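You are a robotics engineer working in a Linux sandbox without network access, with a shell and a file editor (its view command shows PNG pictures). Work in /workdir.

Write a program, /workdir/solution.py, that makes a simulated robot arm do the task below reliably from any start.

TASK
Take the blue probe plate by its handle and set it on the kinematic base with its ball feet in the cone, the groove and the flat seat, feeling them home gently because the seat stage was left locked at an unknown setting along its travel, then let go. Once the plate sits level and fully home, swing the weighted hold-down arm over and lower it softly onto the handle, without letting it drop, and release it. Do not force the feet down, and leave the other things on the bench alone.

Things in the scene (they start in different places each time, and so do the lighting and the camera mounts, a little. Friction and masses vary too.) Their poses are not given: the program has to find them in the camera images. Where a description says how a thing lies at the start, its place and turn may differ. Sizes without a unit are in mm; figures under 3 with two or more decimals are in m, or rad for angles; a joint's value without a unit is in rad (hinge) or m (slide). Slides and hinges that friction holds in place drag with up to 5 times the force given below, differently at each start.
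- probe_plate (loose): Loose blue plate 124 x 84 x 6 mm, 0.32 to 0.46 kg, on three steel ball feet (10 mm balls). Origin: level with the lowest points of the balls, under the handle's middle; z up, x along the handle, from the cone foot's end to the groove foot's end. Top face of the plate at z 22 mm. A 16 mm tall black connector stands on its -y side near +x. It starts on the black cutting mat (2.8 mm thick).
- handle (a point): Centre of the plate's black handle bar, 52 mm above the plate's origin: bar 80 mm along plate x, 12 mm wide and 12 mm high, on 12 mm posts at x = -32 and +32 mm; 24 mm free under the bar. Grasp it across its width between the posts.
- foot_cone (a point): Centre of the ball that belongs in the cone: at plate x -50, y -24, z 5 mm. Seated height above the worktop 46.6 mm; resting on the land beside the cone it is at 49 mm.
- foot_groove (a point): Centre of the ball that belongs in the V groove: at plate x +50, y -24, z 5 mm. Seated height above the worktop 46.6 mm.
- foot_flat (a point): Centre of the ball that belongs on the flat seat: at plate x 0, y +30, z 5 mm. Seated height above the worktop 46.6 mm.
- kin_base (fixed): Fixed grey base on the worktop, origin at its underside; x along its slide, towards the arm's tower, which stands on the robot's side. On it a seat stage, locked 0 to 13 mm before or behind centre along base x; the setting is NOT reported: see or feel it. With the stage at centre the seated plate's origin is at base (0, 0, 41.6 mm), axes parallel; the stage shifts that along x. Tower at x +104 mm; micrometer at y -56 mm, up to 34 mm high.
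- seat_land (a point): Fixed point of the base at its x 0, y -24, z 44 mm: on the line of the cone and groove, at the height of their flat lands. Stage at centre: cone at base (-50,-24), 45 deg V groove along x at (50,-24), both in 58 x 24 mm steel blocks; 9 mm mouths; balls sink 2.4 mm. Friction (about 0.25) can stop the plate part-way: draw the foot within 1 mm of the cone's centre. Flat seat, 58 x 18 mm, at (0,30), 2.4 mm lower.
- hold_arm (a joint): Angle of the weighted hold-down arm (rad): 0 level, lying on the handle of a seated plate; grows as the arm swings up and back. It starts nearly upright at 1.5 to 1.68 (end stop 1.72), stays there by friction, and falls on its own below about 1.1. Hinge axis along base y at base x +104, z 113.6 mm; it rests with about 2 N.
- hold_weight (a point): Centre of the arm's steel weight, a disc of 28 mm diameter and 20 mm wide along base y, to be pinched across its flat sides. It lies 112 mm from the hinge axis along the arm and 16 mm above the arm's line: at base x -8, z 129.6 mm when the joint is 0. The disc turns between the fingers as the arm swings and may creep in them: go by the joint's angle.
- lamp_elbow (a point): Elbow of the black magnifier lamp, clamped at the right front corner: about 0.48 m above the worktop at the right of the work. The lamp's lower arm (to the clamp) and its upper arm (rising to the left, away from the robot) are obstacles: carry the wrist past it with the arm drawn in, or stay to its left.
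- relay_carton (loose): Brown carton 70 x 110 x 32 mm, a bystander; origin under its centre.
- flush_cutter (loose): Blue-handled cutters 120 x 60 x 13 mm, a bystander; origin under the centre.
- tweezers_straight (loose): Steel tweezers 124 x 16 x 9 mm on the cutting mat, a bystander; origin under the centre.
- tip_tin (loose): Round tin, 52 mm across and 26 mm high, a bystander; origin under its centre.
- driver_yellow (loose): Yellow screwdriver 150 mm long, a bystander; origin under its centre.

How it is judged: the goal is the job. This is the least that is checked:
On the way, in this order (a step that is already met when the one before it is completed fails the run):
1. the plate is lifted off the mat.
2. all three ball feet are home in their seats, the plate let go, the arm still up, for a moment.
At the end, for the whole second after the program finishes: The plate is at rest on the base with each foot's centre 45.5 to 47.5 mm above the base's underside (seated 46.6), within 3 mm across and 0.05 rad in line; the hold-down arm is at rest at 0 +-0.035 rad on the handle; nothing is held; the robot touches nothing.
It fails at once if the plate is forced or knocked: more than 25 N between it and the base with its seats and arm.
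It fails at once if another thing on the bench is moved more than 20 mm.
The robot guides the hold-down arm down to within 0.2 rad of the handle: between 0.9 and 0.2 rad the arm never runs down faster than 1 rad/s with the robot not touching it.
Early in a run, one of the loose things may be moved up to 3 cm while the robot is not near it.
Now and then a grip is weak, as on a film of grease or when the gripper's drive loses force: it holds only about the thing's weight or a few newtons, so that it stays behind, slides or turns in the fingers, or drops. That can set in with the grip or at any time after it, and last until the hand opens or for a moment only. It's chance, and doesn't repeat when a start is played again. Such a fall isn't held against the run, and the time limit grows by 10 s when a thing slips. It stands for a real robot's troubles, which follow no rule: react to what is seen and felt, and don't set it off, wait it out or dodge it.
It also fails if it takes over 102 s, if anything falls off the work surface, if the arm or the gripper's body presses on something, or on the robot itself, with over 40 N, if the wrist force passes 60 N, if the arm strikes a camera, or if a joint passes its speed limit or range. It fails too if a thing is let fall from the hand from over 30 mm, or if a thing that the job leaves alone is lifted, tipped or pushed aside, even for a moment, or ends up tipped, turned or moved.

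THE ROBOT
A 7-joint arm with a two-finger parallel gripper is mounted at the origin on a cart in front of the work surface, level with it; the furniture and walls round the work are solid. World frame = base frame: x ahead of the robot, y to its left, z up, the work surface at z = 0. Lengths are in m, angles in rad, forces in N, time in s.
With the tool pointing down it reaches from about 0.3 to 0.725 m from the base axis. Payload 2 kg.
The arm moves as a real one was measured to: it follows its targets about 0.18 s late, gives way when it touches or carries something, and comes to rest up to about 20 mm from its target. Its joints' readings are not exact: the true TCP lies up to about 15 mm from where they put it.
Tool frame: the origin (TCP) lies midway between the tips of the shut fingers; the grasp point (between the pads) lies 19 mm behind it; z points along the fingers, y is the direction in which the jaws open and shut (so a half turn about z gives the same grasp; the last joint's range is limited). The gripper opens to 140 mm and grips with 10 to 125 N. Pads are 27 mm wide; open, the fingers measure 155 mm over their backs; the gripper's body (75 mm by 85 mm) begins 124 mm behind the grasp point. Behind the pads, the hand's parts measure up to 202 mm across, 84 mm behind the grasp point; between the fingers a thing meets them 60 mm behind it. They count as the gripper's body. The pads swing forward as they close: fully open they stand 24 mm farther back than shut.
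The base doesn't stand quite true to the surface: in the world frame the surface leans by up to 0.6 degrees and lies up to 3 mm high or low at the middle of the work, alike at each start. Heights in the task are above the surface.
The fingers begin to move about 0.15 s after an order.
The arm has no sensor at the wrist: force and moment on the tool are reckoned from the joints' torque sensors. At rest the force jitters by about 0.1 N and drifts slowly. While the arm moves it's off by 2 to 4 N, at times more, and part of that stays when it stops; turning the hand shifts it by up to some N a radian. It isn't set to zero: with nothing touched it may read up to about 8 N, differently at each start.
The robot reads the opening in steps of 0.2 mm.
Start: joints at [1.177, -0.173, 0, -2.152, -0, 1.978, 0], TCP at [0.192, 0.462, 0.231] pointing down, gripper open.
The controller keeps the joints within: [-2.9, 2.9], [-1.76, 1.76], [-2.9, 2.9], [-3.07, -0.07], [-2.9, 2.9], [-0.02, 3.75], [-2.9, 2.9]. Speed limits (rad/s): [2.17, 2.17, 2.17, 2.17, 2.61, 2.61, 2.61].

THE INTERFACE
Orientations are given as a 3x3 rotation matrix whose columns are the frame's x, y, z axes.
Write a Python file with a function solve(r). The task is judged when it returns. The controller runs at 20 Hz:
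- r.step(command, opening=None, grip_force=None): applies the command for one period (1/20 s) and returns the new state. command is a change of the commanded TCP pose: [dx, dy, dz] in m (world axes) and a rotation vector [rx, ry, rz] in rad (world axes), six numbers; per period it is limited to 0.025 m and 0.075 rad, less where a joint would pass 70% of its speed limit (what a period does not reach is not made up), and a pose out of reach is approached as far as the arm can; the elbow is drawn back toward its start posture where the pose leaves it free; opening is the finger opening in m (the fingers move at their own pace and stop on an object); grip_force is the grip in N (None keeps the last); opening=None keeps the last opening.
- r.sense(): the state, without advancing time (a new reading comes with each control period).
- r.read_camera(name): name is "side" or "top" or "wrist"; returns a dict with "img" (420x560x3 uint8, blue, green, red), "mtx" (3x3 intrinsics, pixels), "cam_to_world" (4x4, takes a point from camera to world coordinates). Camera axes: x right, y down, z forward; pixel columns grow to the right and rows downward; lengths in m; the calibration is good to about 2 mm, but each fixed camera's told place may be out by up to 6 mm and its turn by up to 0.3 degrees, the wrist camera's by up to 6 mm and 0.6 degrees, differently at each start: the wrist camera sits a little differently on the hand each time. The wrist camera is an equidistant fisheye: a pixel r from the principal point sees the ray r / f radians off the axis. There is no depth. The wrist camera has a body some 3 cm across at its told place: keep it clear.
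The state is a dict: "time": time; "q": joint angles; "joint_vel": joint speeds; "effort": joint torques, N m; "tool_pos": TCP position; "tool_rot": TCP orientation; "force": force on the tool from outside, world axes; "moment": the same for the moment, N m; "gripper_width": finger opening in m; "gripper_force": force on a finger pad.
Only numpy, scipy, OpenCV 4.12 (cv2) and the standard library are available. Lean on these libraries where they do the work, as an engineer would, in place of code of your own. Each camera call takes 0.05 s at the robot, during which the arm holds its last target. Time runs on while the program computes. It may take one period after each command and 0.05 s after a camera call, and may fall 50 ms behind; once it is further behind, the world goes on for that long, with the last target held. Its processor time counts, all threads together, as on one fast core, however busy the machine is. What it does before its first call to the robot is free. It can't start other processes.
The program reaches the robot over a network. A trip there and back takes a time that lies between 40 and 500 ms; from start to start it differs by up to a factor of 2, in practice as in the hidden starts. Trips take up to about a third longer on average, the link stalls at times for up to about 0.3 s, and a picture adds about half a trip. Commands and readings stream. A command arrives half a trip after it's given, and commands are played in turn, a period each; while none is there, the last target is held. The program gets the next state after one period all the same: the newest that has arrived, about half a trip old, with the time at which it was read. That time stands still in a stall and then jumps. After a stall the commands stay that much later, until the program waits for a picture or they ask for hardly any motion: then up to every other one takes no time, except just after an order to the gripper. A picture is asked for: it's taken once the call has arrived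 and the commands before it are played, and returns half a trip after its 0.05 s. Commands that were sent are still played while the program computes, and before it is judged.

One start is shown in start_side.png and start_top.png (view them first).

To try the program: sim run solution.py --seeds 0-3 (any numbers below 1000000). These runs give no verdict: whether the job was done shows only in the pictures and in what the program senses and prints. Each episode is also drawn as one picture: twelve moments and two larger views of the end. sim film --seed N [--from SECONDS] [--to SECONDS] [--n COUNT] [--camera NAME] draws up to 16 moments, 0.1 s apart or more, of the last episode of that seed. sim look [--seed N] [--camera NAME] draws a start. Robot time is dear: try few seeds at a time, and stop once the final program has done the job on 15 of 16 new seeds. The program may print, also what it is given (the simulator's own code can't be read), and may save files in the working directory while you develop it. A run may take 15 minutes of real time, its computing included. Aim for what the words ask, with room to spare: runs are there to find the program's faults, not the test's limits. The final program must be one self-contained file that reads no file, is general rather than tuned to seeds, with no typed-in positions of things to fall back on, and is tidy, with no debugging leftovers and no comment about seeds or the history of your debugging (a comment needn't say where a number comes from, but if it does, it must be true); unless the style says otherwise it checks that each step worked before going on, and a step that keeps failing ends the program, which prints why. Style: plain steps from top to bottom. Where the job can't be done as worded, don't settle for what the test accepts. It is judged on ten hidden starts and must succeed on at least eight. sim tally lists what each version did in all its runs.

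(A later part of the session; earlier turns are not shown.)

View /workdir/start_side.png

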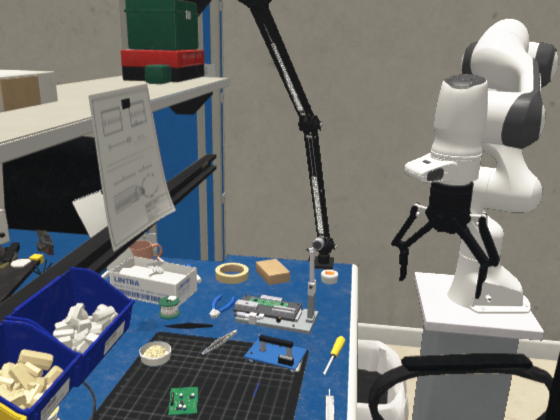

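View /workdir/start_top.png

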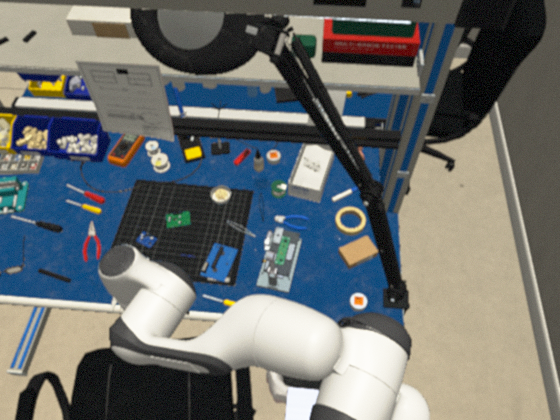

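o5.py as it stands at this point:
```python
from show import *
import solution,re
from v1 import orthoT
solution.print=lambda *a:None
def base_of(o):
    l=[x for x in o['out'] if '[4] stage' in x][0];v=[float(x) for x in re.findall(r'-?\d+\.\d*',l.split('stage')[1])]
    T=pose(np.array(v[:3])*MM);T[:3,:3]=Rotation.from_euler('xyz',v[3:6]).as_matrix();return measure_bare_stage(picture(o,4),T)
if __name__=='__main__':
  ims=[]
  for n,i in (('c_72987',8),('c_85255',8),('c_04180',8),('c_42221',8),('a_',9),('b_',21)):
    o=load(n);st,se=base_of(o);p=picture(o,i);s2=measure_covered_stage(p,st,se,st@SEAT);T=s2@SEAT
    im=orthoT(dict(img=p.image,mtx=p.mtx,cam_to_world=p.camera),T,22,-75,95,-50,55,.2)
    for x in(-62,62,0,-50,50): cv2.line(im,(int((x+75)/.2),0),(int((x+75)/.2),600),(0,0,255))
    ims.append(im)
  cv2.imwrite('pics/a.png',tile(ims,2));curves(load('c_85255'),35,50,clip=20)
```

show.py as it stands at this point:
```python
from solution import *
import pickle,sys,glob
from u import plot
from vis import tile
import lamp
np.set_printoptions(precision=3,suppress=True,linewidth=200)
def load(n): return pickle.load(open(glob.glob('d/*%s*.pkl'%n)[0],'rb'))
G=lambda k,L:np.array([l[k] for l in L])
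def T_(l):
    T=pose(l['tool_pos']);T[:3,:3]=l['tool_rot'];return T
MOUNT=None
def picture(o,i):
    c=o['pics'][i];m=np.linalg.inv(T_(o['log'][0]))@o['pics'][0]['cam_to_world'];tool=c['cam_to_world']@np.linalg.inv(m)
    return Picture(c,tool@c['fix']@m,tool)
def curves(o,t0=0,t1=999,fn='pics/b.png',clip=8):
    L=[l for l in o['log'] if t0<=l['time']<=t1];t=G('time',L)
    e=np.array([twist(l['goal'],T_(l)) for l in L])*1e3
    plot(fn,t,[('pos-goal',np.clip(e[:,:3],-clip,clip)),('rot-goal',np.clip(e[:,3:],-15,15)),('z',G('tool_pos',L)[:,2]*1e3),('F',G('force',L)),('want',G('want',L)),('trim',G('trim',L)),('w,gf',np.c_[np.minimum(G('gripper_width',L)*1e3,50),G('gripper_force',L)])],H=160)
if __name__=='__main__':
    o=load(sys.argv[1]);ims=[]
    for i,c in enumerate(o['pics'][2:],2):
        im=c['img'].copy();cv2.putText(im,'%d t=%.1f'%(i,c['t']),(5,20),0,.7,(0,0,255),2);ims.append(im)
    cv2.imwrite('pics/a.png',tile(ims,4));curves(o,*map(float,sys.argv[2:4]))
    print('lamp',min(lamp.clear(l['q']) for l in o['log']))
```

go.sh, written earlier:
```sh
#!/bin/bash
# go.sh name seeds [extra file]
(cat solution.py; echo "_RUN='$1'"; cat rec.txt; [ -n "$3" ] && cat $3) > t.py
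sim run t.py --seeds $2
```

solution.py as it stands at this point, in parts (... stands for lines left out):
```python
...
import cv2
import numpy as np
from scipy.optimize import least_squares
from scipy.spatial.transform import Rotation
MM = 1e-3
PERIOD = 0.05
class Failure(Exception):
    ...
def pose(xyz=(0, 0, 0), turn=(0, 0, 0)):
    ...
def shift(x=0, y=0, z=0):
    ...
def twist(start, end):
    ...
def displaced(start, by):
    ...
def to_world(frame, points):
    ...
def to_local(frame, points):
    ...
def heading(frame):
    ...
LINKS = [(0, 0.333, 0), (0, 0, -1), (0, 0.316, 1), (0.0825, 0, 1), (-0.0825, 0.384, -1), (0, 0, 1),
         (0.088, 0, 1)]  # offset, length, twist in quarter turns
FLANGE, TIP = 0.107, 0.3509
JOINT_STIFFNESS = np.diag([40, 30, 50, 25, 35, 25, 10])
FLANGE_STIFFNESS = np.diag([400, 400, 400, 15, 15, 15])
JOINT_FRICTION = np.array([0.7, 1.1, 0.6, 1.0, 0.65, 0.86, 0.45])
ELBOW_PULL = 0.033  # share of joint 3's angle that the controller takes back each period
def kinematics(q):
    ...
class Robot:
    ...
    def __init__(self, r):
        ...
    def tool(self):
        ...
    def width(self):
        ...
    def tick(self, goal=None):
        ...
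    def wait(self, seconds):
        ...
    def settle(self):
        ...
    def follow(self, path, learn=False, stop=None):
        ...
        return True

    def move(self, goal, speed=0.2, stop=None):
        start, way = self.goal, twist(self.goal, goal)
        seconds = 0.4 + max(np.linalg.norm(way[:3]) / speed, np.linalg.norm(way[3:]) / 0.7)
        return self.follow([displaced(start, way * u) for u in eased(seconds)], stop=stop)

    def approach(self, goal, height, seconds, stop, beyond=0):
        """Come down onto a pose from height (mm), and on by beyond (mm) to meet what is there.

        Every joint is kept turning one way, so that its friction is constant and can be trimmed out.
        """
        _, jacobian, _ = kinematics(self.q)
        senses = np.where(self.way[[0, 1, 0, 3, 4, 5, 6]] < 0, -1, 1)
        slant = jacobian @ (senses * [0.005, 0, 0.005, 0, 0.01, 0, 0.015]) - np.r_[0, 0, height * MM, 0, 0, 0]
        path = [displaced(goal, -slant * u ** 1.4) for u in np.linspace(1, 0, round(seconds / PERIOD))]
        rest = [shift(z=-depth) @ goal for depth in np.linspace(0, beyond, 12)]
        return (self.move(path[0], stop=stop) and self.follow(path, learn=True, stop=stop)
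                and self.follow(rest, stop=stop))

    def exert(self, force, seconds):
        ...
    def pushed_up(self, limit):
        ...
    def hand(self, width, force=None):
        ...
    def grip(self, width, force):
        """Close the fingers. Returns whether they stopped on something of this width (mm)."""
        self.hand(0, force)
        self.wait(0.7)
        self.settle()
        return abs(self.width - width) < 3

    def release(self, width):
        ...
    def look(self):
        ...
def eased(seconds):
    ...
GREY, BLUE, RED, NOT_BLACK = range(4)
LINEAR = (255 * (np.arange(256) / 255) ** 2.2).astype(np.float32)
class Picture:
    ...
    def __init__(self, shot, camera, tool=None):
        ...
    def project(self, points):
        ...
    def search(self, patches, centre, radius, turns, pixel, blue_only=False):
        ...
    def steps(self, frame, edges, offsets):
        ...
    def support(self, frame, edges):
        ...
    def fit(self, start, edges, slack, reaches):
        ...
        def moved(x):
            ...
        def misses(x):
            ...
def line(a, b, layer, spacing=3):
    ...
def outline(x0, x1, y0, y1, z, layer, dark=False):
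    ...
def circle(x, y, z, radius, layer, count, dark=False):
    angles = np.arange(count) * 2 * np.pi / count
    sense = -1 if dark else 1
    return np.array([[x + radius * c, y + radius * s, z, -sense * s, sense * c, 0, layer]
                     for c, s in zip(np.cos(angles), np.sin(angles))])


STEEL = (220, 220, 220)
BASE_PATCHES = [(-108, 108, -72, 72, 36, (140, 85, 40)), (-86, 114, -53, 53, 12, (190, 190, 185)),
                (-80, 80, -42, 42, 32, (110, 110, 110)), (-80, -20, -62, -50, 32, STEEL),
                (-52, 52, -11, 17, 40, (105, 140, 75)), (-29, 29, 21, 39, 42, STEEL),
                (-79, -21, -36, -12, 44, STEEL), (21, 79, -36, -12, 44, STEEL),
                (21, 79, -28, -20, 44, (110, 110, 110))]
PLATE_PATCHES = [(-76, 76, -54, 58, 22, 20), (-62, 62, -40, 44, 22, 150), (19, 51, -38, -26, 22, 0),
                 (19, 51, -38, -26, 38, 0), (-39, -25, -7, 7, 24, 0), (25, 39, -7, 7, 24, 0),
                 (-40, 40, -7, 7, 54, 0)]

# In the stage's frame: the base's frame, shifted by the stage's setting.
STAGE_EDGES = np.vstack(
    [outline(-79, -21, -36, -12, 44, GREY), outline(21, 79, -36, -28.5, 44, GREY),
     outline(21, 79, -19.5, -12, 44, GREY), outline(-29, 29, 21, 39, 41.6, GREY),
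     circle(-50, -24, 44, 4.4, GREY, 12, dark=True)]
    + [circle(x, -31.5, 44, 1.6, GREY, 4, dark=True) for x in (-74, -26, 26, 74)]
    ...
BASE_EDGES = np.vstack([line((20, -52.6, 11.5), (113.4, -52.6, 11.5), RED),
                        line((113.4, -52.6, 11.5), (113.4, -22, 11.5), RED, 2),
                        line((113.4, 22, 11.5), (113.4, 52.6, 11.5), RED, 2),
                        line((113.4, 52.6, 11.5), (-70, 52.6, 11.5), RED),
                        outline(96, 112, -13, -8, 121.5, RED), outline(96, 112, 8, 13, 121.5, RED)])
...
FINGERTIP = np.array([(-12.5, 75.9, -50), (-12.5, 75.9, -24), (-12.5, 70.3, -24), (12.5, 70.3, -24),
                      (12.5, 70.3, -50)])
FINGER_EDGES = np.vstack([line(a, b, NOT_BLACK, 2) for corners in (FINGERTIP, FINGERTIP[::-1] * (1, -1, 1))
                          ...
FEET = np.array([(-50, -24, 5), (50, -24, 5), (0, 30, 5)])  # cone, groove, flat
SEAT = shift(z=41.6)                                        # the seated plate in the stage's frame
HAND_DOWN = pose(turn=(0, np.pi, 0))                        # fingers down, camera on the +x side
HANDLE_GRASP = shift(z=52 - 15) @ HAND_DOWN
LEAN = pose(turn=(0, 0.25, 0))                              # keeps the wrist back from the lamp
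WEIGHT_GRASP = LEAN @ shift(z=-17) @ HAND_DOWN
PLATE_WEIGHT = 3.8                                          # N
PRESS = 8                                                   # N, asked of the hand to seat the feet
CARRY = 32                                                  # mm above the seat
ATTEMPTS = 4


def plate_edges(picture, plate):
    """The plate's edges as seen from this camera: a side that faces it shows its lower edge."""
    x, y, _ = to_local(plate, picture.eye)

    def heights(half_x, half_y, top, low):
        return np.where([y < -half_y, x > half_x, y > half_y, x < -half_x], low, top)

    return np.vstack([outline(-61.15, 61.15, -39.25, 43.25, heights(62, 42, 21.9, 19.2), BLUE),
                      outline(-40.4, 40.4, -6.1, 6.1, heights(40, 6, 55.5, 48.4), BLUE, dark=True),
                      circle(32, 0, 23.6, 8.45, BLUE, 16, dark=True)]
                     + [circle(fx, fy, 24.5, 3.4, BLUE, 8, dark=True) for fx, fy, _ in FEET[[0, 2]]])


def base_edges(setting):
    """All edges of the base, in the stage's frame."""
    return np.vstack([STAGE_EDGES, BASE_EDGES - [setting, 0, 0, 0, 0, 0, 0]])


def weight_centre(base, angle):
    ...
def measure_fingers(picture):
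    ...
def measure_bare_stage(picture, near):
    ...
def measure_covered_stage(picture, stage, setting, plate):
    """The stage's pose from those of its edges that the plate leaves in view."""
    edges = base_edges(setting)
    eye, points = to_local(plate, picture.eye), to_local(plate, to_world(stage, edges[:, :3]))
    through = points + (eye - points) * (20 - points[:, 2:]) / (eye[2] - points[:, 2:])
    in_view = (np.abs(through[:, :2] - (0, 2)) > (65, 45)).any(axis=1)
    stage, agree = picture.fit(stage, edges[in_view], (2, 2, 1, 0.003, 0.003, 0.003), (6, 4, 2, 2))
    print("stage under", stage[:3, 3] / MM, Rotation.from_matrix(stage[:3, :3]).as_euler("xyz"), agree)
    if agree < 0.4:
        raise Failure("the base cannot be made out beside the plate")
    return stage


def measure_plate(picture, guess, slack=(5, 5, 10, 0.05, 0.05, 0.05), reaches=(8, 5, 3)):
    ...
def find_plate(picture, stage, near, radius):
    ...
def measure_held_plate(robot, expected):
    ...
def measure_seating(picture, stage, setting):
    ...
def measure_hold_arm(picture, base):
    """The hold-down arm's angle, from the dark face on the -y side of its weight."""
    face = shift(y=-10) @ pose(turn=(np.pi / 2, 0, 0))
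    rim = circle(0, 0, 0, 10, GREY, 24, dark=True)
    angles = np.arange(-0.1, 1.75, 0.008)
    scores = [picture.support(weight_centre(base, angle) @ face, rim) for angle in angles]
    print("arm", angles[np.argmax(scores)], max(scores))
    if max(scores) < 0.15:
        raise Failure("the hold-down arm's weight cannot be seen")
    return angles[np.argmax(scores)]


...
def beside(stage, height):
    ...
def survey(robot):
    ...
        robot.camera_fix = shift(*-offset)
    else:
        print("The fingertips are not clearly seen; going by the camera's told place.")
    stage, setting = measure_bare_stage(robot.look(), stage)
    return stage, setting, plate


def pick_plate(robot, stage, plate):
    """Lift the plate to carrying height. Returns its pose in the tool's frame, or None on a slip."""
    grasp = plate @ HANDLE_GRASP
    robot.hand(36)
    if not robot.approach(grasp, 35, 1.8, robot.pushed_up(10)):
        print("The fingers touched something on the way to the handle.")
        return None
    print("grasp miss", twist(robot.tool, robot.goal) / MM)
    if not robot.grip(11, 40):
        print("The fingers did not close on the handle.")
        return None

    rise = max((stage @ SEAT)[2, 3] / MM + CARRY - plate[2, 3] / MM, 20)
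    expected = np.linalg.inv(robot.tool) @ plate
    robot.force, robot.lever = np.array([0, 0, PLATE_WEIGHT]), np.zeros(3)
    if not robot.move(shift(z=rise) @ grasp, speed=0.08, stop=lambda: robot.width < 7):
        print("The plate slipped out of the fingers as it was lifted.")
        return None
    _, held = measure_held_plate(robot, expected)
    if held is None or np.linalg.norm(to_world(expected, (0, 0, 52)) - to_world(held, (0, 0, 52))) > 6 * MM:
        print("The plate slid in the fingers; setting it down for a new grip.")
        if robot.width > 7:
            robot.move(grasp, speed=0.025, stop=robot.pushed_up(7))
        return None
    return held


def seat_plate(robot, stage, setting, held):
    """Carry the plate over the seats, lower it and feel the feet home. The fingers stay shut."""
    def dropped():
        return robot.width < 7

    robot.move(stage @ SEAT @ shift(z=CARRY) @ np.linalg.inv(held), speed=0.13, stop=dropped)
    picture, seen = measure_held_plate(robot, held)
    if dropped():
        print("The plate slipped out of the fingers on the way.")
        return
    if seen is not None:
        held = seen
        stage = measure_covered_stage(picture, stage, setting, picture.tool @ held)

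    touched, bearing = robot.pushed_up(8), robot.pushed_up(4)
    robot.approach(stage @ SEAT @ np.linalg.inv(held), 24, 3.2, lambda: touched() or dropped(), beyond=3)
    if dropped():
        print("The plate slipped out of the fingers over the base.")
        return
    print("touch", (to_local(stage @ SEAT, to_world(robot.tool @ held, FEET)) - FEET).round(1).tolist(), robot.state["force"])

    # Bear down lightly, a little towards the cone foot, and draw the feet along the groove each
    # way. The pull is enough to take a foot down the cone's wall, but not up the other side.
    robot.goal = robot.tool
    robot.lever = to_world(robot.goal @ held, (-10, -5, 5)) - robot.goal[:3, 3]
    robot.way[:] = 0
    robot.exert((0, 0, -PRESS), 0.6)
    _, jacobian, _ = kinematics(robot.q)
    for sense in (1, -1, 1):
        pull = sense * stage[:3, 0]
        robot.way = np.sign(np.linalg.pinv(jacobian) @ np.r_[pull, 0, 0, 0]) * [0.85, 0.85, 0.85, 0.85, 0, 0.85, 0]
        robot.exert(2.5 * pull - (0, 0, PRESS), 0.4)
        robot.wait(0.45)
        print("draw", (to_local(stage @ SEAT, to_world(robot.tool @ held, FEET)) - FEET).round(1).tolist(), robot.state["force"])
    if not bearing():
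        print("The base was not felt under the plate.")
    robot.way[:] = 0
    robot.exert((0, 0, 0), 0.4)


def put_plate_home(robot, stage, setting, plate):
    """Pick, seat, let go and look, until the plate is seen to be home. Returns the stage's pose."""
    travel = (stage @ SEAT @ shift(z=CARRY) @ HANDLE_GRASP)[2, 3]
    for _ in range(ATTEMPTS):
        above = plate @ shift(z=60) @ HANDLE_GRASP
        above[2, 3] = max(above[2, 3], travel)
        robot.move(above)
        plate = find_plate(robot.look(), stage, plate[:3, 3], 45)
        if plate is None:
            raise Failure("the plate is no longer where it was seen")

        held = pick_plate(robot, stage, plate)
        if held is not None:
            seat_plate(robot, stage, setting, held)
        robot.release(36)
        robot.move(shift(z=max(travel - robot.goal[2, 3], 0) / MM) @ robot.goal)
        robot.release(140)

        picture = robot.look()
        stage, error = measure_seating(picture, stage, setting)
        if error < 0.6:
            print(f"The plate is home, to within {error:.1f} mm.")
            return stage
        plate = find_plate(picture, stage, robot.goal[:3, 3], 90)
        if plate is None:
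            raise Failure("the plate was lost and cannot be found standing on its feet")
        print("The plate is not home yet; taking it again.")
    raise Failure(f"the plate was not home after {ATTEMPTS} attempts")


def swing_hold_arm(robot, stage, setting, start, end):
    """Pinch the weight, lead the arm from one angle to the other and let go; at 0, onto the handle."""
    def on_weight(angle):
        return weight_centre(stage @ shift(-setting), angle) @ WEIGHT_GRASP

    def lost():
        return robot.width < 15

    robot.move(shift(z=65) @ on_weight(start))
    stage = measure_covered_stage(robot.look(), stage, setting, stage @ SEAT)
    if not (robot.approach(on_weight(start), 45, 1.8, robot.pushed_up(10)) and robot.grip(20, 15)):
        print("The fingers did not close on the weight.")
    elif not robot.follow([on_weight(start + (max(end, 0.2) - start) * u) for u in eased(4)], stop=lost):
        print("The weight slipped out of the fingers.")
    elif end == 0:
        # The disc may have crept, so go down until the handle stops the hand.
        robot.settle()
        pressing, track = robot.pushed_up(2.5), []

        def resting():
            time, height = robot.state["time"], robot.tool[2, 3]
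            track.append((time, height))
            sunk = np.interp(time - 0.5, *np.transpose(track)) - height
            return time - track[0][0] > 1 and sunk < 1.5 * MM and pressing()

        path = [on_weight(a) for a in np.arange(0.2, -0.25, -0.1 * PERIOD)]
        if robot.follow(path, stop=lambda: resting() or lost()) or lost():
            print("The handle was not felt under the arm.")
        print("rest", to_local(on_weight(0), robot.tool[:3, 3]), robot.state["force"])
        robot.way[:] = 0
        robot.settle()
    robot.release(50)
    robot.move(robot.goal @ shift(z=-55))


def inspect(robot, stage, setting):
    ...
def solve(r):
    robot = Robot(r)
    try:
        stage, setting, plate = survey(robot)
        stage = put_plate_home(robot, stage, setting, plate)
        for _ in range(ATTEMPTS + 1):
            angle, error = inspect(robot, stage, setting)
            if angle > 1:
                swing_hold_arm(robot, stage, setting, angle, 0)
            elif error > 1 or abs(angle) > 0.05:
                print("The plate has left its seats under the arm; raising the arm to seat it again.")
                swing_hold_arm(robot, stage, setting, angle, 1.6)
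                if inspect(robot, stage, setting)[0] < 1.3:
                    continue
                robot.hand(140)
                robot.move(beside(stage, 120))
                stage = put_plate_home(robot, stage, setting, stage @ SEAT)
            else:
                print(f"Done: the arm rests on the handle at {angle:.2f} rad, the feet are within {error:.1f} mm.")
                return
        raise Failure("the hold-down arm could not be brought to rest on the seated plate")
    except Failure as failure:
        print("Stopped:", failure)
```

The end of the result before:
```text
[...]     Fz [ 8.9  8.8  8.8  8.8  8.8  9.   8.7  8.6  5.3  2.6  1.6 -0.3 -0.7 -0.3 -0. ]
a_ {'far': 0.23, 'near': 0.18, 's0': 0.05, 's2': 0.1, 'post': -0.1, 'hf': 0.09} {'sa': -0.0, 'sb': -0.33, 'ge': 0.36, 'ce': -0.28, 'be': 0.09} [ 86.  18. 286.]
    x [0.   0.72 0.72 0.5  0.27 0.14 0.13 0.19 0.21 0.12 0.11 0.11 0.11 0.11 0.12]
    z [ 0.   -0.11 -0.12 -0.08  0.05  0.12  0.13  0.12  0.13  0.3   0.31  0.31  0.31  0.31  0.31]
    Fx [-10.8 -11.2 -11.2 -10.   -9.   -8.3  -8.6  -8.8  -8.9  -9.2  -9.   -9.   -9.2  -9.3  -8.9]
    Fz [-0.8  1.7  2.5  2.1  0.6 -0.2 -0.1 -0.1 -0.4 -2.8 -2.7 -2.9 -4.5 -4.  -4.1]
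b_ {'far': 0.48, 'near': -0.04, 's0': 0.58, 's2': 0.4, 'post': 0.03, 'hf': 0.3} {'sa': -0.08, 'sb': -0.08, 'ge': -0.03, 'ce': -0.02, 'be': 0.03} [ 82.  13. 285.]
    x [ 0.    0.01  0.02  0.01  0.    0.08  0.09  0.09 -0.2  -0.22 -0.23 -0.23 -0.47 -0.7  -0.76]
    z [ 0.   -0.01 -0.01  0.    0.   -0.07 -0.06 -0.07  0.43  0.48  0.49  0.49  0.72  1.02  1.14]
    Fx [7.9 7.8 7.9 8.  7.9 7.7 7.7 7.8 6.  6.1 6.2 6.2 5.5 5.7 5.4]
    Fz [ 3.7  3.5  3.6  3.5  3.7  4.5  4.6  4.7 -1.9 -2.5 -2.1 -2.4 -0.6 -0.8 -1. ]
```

```bash
cd /workdir; python3 - <<'E'
s=open('solution.py').read()
a=s.index('    edges = base_edges(setting)\n    eye');b=s.index('    print("stage under"')
s=s[:a]+'''    def in_view(edges):
        eye, points = to_local(plate, picture.eye), to_local(plate, to_world(stage, edges[:, :3]))
        through = points + (eye - points) * (20 - points[:, 2:]) / (eye[2] - points[:, 2:])
        return edges[(np.abs(through[:, :2] - (0, 2)) > (64, 45)).any(axis=1)]

    stage, agree = picture.fit(stage, in_view(base_edges(setting)), (2, 2, 1, 0.003, 0.003, 0.003), (6, 4, 2, 2))
    stage, _ = picture.fit(stage, in_view(STAGE_EDGES), (0.5, 0, 0, 0, 0, 0), (2,))
'''+s[b:]
s=s.replace("circle(x, -31.5, 44, 1.6, GREY, 4, dark=True)","circle(x, -31.5, 44, 1.6, GREY, 8, dark=True)")
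open('solution.py','w').write(s)
E
cat > o7.py <<'E'
from o5 import *
V=[]
for n,I in (('c_72987',(8,9,11)),('c_85255',(8,9,11)),('c_04180',(8,12)),('c_42221',(8,12,13,15)),('a_',(9,10)),('b_',(21,))):
    o=load(n);st,se=base_of(o)
    for i in I:
        p=picture(o,i);pl,_=measure_plate(p,st@SEAT);s2=measure_covered_stage(p,st,se,pl);V.append((p,s2@SEAT,n,i))
def ol(x0,x1,y0,y1,z,dark,n):
    c=[(x0,y0),(x1,y0),(x1,y1),(x0,y1),(x0,y0)]
    e=np.vstack([line((*a,h),(*b,h),BLUE,np.hypot(a[0]-b[0],a[1]-b[1])/k) for a,b,h,k in zip(c,c[1:],z,n*2)]);e[:,3:6]*=-1 if dark else 1;return e
def model(D,p,T):
    x,y,_=to_local(T,p.eye)
    h=lambda hx,hy,t,l:np.where([y<-hy,x>hx,y>hy,x<-hx],l,t)
    return np.vstack([ol(-D['lx'],D['lx'],2-D['ly'],2+D['ly'],h(62,42,D['zt'],D['zb']),0,(40,28)),ol(-D['hx'],D['hx'],-D['hy'],D['hy'],h(40,6,D['ht'],D['hb']),1,(26,4))]+[circle(fx,fy,D['sz'],D['sr'],BLUE,8,True) for fx,fy,_ in FEET[[0,2]]]+[circle(32,0,D['pz'],D['pr'],BLUE,16,True)])+[D['x'],0,0,0,0,0,0]
def meas(p,T,E,reach):
    offsets=np.arange(-reach,reach+.1,.5);uv,n,fall=p.steps(T,E,offsets);k=fall[:,1:-1].argmax(1)+1;a,b,c=(fall[np.arange(len(k)),k+j] for j in(-1,0,1))
    return uv+(offsets[k]+.25*(a-c)/np.minimum(a-2*b+c,-1e-6))[:,None]*n,n,(b>10)&(b>a)&(b>c)
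for fix in (0,1):
  D=dict(x=0,lx=61.2,ly=41.3,zt=21.9,zb=19.2,hx=40.4,hy=6.1,ht=55.5,hb=48.4,sz=24.5,sr=3.4,pz=23.6,pr=8.45)
  keys=list(D);d=d0=np.array([D[k] for k in keys],float);w=np.r_[100*fix+.05,[.05]*12]
  for reach in (2,2):
    D=dict(zip(keys,d));M=[meas(p,T,model(D,p,T),reach) for p,T,*_ in V]
    def f(x):
        D=dict(zip(keys,x))
        return np.concatenate([((p.project(to_world(T,model(D,p,T)[:,:3]))-m[0])*m[1]).sum(1)*m[2] for (p,T,*_),m in zip(V,M)]+[(x-d0)*w])
    s=least_squares(f,d,loss='cauchy',f_scale=.3);d=s.x
  print({k:round(float(v),2) for k,v in zip(keys,d)},s.cost);D=dict(zip(keys,d))
  for p,T,n,i in V:
    F,a=p.fit(T,model(D,p,T),(2,2,0,0,0,.02),(3,2));F2,_=p.fit(T,model(D,p,T),(5,5,10,.05,.05,.05),(3,2))
    print(n,i,(to_local(T,to_world(F,FEET))-FEET)[:2,:2].ravel().round(2),(to_local(T,to_world(F2,FEET))-FEET)[:,2].round(1),round(a,2))
E
python3 o7.py
```

```text
{'x': -0.03, 'lx': 61.69, 'ly': 41.57, 'zt': 19.75, 'zb': 20.88, 'hx': 39.9, 'hy': 6.0, 'ht': 55.81, 'hb': 47.84, 'sz': 23.27, 'sr': 3.35, 'pz': 22.73, 'pr': 8.37} 65.04549682751565
c_72987 8 [-0.13 -0.08 -0.13  0.12] [-0.4 -1.9 -1.8] 0.71
c_72987 9 [ 0.11 -0.02  0.11 -0.09] [-0.3  0.1 -1.1] 0.89
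c_72987 11 [-0.08  0.03 -0.08 -0.36] [ 0.3  0.8 -0.3] 0.72
c_85255 8 [-0.3  -0.01 -0.3  -0.11] [-0.8 -0.7 -0.8] 0.85
c_85255 9 [-0.16  0.05 -0.16 -0.17] [-1.2 -0.7 -1.1] 0.92
c_85255 11 [-0.02  0.17 -0.02 -0.27] [-1.2 -1.  -1.2] 0.75
c_04180 8 [ 0.28 -0.1   0.28  0.04] [0.8 0.5 0.5] 0.87
c_04180 12 [0.25 0.08 0.25 0.04] [0.9 0.4 0.6] 0.88
c_42221 8 [0.13 0.05 0.13 0.08] [0.8 0.4 0.5] 0.87
c_42221 12 [0.07 0.07 0.07 0.09] [0.7 0.3 0.4] 0.87
c_42221 13 [ 0.11  0.17  0.11 -0.07] [-1.  -1.2 -1.1] 0.92
c_42221 15 [ 0.08  0.09  0.08 -0.06] [-0.5 -1.1 -0.5] 0.8
a_ 9 [-0.14 -0.15 -0.14  0.03] [ 0.2 -0.5 -0.4] 0.87
a_ 10 [ 0.05  0.03  0.05 -0.02] [ 0.3  0.4 -0.2] 0.84
b_ 21 [-0.11  0.1  -0.11  0.05] [-0.3 -0.3 -0.3] 0.84
{'x': -0.0, 'lx': 61.66, 'ly': 41.55, 'zt': 19.86, 'zb': 20.8, 'hx': 39.92, 'hy': 6.0, 'ht': 55.82, 'hb': 47.86, 'sz': 23.32, 'sr': 3.34, 'pz': 22.86, 'pr': 8.36} 64.85288654236237
c_72987 8 [-0.14 -0.06 -0.14  0.11] [-0.4 -1.9 -1.8] 0.71
c_72987 9 [ 0.08 -0.02  0.08 -0.11] [-0.3  0.2 -1.1] 0.89
c_72987 11 [-0.1   0.   -0.1  -0.39] [ 0.3  0.8 -0.3] 0.73
c_85255 8 [-0.29 -0.01 -0.3  -0.09] [-0.8 -0.7 -0.8] 0.86
c_85255 9 [-0.18  0.06 -0.18 -0.21] [-1.1 -0.7 -1.2] 0.92
c_85255 11 [-0.03  0.17 -0.03 -0.31] [-1.2 -1.1 -1.2] 0.75
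c_04180 8 [ 0.27 -0.09  0.27  0.05] [0.8 0.5 0.5] 0.87
c_04180 12 [0.24 0.08 0.24 0.05] [0.9 0.5 0.6] 0.88
c_42221 8 [0.12 0.05 0.12 0.09] [0.8 0.4 0.5] 0.88
c_42221 12 [0.06 0.08 0.06 0.1 ] [0.7 0.4 0.4] 0.87
c_42221 13 [ 0.1   0.16  0.1  -0.07] [-1.  -1.3 -1.2] 0.92
c_42221 15 [ 0.06  0.07  0.06 -0.07] [-0.5 -1.2 -0.6] 0.8
a_ 9 [-0.14 -0.16 -0.14  0.04] [ 0.2 -0.5 -0.4] 0.87
a_ 10 [ 0.05  0.02  0.05 -0.04] [ 0.3  0.3 -0.3] 0.84
b_ 21 [-0.12  0.11 -0.12  0.06] [-0.3 -0.3 -0.3] 0.84
```

```bash
cd /workdir; python3 - <<'E'
s=open('solution.py').read()
def rep(a,b):
    global s
    assert s.count(a)==1,a
    s=s.replace(a,b)
a=s.index('def plate_edges');b=s.index('def base_edges')
s=s[:a]+'''def plate_edges(picture, plate):
    """The plate's edges for this camera: a side of the handle that faces it shows its lower edge."""
    x, y, _ = to_local(plate, picture.eye)
    handle_heights = np.where([y < -6, x > 40, y > 6, x < -40], 47.9, 55.8)
    return np.vstack([outline(-61.65, 61.65, -39.55, 43.55, 20.1, BLUE),
                      outline(-40, 40, -6, 6, handle_heights, BLUE, dark=True),
                      circle(32, 0, 22.8, 8.35, BLUE, 16, dark=True)]
                     + [circle(fx, fy, 23.3, 3.35, BLUE, 8, dark=True) for fx, fy, _ in FEET[[0, 2]]])


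'''+s[b:]
rep('''    def approach(self, goal, height, seconds, stop, beyond=0):
        """Come down onto a pose from height (mm), and on by beyond (mm) to meet what is there.
''','''    def approach(self, goal, back, seconds, stop, beyond=0):
        """Come onto a pose from back (a vector in mm), then sink by beyond (mm) to meet what is there.
''')
rep("- np.r_[0, 0, height * MM, 0, 0, 0]","- np.r_[back * MM, 0, 0, 0]")
rep("robot.approach(grasp, 35, 1.8,","robot.approach(grasp, 35 * plate[:3, 2], 1.8,")
rep('''    touched, bearing = robot.pushed_up(8), robot.pushed_up(4)
    robot.approach(stage @ SEAT @ np.linalg.inv(held), 24, 3.2, lambda: touched() or dropped(), beyond=3)''','''    touched = robot.pushed_up(8)
    robot.approach(stage @ SEAT @ np.linalg.inv(held), 24 * stage[:3, 2], 3.2,
                   stop=lambda: touched() or dropped(), beyond=3)''')
rep('''    if not bearing():
        print("The base was not felt under the plate.")
''','')
rep("robot.approach(on_weight(start), 45, 1.8, robot.pushed_up(10)) and robot.grip(20, 15)","robot.approach(on_weight(start), 45 * stage[:3, 2], 1.8, robot.pushed_up(10)) and robot.grip(20, 25)")
rep('''Returns whether they stopped on something of this width (mm)."""''','''Returns whether they firmly hold something of this width (mm)."""''')
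rep("return abs(self.width - width) < 3",'return abs(self.width - width) < 3 and self.state["gripper_force"] > force / 2')
rep("The fingers did not close on the handle.","The fingers got no firm hold of the handle.")
rep("The fingers did not close on the weight.","The fingers got no firm hold of the weight.")
rep("> 6 * MM:","> 4 * MM:")
rep('''            robot.move(grasp, speed=0.025, stop=robot.pushed_up(7))
''','''            robot.move(grasp, speed=0.025, stop=robot.pushed_up(7))
            robot.settle()
''')
rep("if error < 0.6:","if error < 0.65:")
rep("face = shift(y=-10) @","face = shift(y=-10.6) @")
a=s.index('        for _ in range(ATTEMPTS + 1):');b=s.index('        raise Failure("the hold-down arm could')
s=s[:a]+'''        for _ in range(2 * ATTEMPTS):
            angle, error = inspect(robot, stage, setting)
            home, down = error < 1, angle < 0.1
            if home and down:
                print(f"Done: the arm rests on the handle and the feet are home to within {error:.1f} mm.")
                return
            if home:
                swing_hold_arm(robot, stage, setting, angle, 0)
            elif angle < 1.4:
                print("The plate has left its seats; raising the arm to get at it.")
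                swing_hold_arm(robot, stage, setting, angle, 1.65)
            else:
                robot.hand(140)
                robot.move(beside(stage, 120))
                stage = put_plate_home(robot, stage, setting, stage @ SEAT)
'''+s[b:]
open('solution.py','w').write(s)
E
cat > x2.txt <<'E'
# test only: let go of things at chosen moments
_step=_Rec.step; _st=dict(n=0,phase=0,k=0)
def _faulty(s,c,o=None,f=None):
    import sys
    R=_robots[-1]; fr=sys._getframe(); names={}
    while fr: names[fr.f_code.co_name]=fr.f_locals; fr=fr.f_back
    if 'plan' not in _st and 'put_plate_home' in names:
        _st['plan']=_PLANS[int(round(names['put_plate_home']['stage'][0,3]*1e4))%len(_PLANS)] if isinstance(_PLANS,list) else _PLANS[min(_PLANS,key=lambda y:abs(y-names['put_plate_home']['stage'][1,3]))]; print('PLAN',_st['plan'])
    plan=_st.get('plan',{})
    if 'lift' in plan and 'pick_plate' in names and 'expected' in names['pick_plate']: del plan['lift']; _st['k']=17; _st['w']=.014
    if 'carry' in plan and 'seat_plate' in names and np.hypot(*to_local(names['seat_plate']['stage'],R.tool[:3,3])[:2])<plan['carry']+25: del plan['carry']; _st['k']=4; _st['w']=.014; print('DROP')
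    if 'arm' in plan and 'swing_hold_arm' in names and R.opening==0 and to_local(names['swing_hold_arm']['stage'],R.tool[:3,3])[0]<plan['arm']: del plan['arm']; _st['k']=10; _st['w']=.023; print('DROP ARM')
    if _st['k']>0: _st['k']-=1; o=_st['w']
    return _step(s,c,o,f)
_Rec.step=_faulty
E
(cat x2.txt; echo "_PLANS={0.172:dict(carry=55,arm=40),0.235:dict(carry=85),0.196:dict(lift=1,arm=100)}") > x3.txt; ./go.sh d 2-4 x3.txt | grep -v "draw \|stage under\|fingers \["
```

```text
seed 2: ran (24.35 s, 0.82 s of it while the program computed)
  peaks (forces smoothed over 0.04 s; joint_speed as a share of its limit): {'wrist_N': 4.23, 'joint_speed': 0.26}
  printed:
    4.1 [2] stage [557.99  237.045   5.377] [-0.008  0.01   2.893] 2.667 0.902
    4.2 [2] plate [559.293 421.467   6.013] [-0.021  0.011  2.55 ] 0.875
    8.5 [4] stage [559.646 234.542   2.905] [-0.008  0.017  2.895] 2.167 0.947
    8.5 [4] PLAN {'carry': 85}
    11.0 [5] plate [552.772 420.712   5.709] [-0.022  0.016  2.549] 0.858
    14.0 [5] grasp miss [0.203 0.51  1.923 0.076 0.213 0.46 ]
    17.2 [6] held [ 0.048  0.16  -0.464  2.489 -4.995 -2.741] 0.461 10.200 40.491
    18.4 [6] DROP
    20.3 [7] held [  23.188    3.042  -50.638 -100.467  -54.467  165.048] 0.138 0.000 0.000
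    20.3 [7] The plate slipped out of the fingers on the way.
    23.0 [8] Stopped: the plate was lost and cannot be found standing on its feet
    saved d_72987
seed 3: ran (75.6 s, 0.9 s of it while the program computed)
  peaks (forces smoothed over 0.04 s; joint_speed as a share of its limit): {'wrist_N': 10.55, 'joint_speed': 0.44}
  printed:
    3.7 [2] stage [541.477 195.391   9.275] [ 0.007  0.007 -3.141] -11.833 0.845
    3.8 [2] plate [579.869 392.7     9.63 ] [ 0.002  0.017 -3.139] 0.879
    7.7 [4] stage [546.57  195.843   3.535] [ 0.008  0.02  -3.138] -10.500 0.962
    7.7 [4] PLAN {'lift': 1, 'arm': 100}
    10.2 [5] plate [577.453 395.822   4.881] [ 0.001  0.029 -3.139] 0.879
    13.2 [5] grasp miss [ 0.339  0.196  1.449  0.512 -0.073  0.173]
    16.4 [6] held [ 20.166   0.621 -63.424  60.471 -60.656   4.636] 0.263 0.000 0.000
    16.4 [6] The plate slid in the fingers; setting it down for a new grip.
    18.5 [7] plate [577.976 395.628   4.73 ] [ 0.     0.028 -3.141] 0.858
    18.5 [7] The plate is not home yet; taking it again.
    19.5 [8] plate [577.767 395.569   4.951] [ 0.001  0.026 -3.142] 0.875
    22.5 [8] grasp miss [ 0.038 -0.272  1.117 -0.206 -0.432  0.413]
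    25.6 [9] held [-0.447  0.909 -0.743  2.699 -7.484  1.141] 0.487 10.200 40.580
    28.3 [10] held [ 0.349  0.16  -0.883  2.094 -5.622  1.876] 0.474 10.200 40.569
    32.6 [10] touch [[-0.5, -0.3, -0.5], [-0.5, -0.3, -0.6], [-0.5, -0.3, -0.5]] [ 0.797 -1.689 -1.972]
    38.6 [11] feet [[-0.19, 0.07], [-0.19, -0.07]] [-1.1 -1.  -1.1] 0.849
    38.6 [11] The plate is home, to within 0.2 mm.
    41.5 [12] feet [[-0.15, 0.15], [-0.15, -0.19]] [-1.8 -1.8 -2.1] 0.922
    41.6 [12] arm 1.532 0.31461188
    49.8 [13] DROP ARM
    50.7 [13] The weight slipped out of the fingers.
    54.2 [14] feet [[0.06, 0.14], [0.06, -0.28]] [-2.1 -2.8 -2.8] 0.914
    54.3 [14] arm 1.220 0.40972582
    69.5 [15] rest [ 5.633 -1.017  7.544] [ 1.595 -3.478  9.741]
    74.1 [16] feet [[-0.04, 0.22], [-0.05, -0.32]] [-1.7 -2.1 -2. ] 0.759
    74.2 [16] arm 0.036 0.39908108
    74.2 [16] Done: the arm rests on the handle and the feet are home to within 0.3 mm.
    saved d_85255
seed 4: ran (97.29 s, 1.01 s of it while the program computed)
  peaks (forces smoothed over 0.04 s; joint_speed as a share of its limit): {'wrist_N': 46.34, 'joint_speed': 0.57}
  printed:
    3.8 [2] stage [572.973 173.233   2.517] [-0.001  0.012  2.897] 2.500 0.881
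    3.8 [2] plate [569.563 393.752   3.078] [-0.002  0.024  3.123] 0.879
    8.0 [4] stage [578.222 171.978   4.011] [0.004 0.021 2.901] 2.250 0.938
    8.0 [4] PLAN {'carry': 55, 'arm': 40}
    10.5 [5] plate [567.891 395.261   6.145] [-0.003  0.026  3.126] 0.871
    13.5 [5] grasp miss [ 0.322  0.078  0.988 -0.052 -0.524  0.21 ]
    16.5 [6] held [  0.019   0.289  -4.428   5.177 -15.036   5.721] 0.504 9.800 42.088
    16.5 [6] The plate slid in the fingers; setting it down for a new grip.
    22.6 [7] plate [568.997 395.839   5.959] [-0.003  0.019  3.127] 0.879
    22.6 [7] The plate is not home yet; taking it again.
    23.9 [8] plate [568.983 395.746   5.944] [-0.004  0.025  3.128] 0.875
    26.9 [8] grasp miss [-0.047 -0.135  0.805 -0.5   -0.551 -0.019]
    29.9 [9] held [-0.711  0.438 -0.389  0.578 -2.76   7.274] 0.491 10.200 40.536
    31.4 [9] DROP
    32.8 [10] held [ -1.621   1.547   0.286  86.424  79.764 -22.343] 0.121 0.000 0.000
    32.8 [10] The plate slipped out of the fingers on the way.
    35.2 [11] plate [580.113 204.84   33.604] [0.047 0.052 2.662] 0.884
    35.2 [11] The plate is not home yet; taking it again.
    36.8 [12] plate [579.564 204.892  33.292] [0.047 0.053 2.661] 0.879
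    39.8 [12] grasp miss [ 0.161 -0.567  0.221 -0.897 -0.718 -0.491]
    42.4 [13] held [-0.053  0.381  0.342 -7.049 -2.349  2.502] 0.509 10.200 40.783
    44.1 [14] held [-0.056  0.16  -0.16   1.44  -0.269  1.67 ] 0.500 10.200 40.788
    48.3 [14] touch [[0.2, 0.1, 0.3], [0.2, 0.1, 0.3], [0.2, 0.1, 0.3]] [-3.401  5.086 -2.442]
    54.1 [15] feet [[0.22, -0.04], [0.22, -0.03]] [0.5 0.3 0.3] 0.884
    54.1 [15] The plate is home, to within 0.2 mm.
    57.8 [16] feet [[0.23, -0.01], [0.23, -0.09]] [-0.4 -1.  -0.9] 0.918
    57.8 [16] arm 1.532 0.34612837
    66.4 [17] DROP ARM
    72.9 [17] The handle was not felt under the arm.
    72.9 [17] rest [19.271 -2.198 10.422] [3.307 2.329 6.243]
    77.6 [18] feet [[0.21, -0.0], [0.21, -0.17]] [ 0.1 -0.5 -0.5] 0.681
    77.7 [18] arm 0.828 0.4536948
    91.2 [19] rest [ 0.303 -0.04  -2.599] [-6.246  5.314  7.631]
    95.8 [20] feet [[0.33, 0.11], [0.33, -0.19]] [-0.5 -1.6 -0.9] 0.802
    95.9 [20] arm 0.044 0.3785557
    95.9 [20] Done: the arm rests on the handle and the feet are home to within 0.3 mm.
    saved d_04180
seed 2 drawn, picture: /workdir/pics/film_12_2.png
seed 3 drawn, picture: /workdir/pics/film_12_3.png
seed 4 drawn, picture: /workdir/pics/film_12_4.png
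3 run
```

```bash
cd /workdir; python3 -c "
from show import *
a=load('d_72987');b=load('d_04180')
cv2.imwrite('pics/a.png',tile([a['pics'][i]['img'] for i in (7,8)]+[b['pics'][i]['img'] for i in (6,11,18,19)],3))
curves(b,60,93,clip=25)
for n in ('d_04180','d_85255','d_72987','c_42221','c_04180','c_85255'): print(min(lamp.clear(l['q']) for l in load(n)['log']))
"
```

View /workdir/pics/a.png

View /workdir/pics/b.png

```text
0.04059860678479975
0.06082191194023563
0.06915240004897001
0.03318224392739916
0.032173869756704804
0.06129145167634838
```

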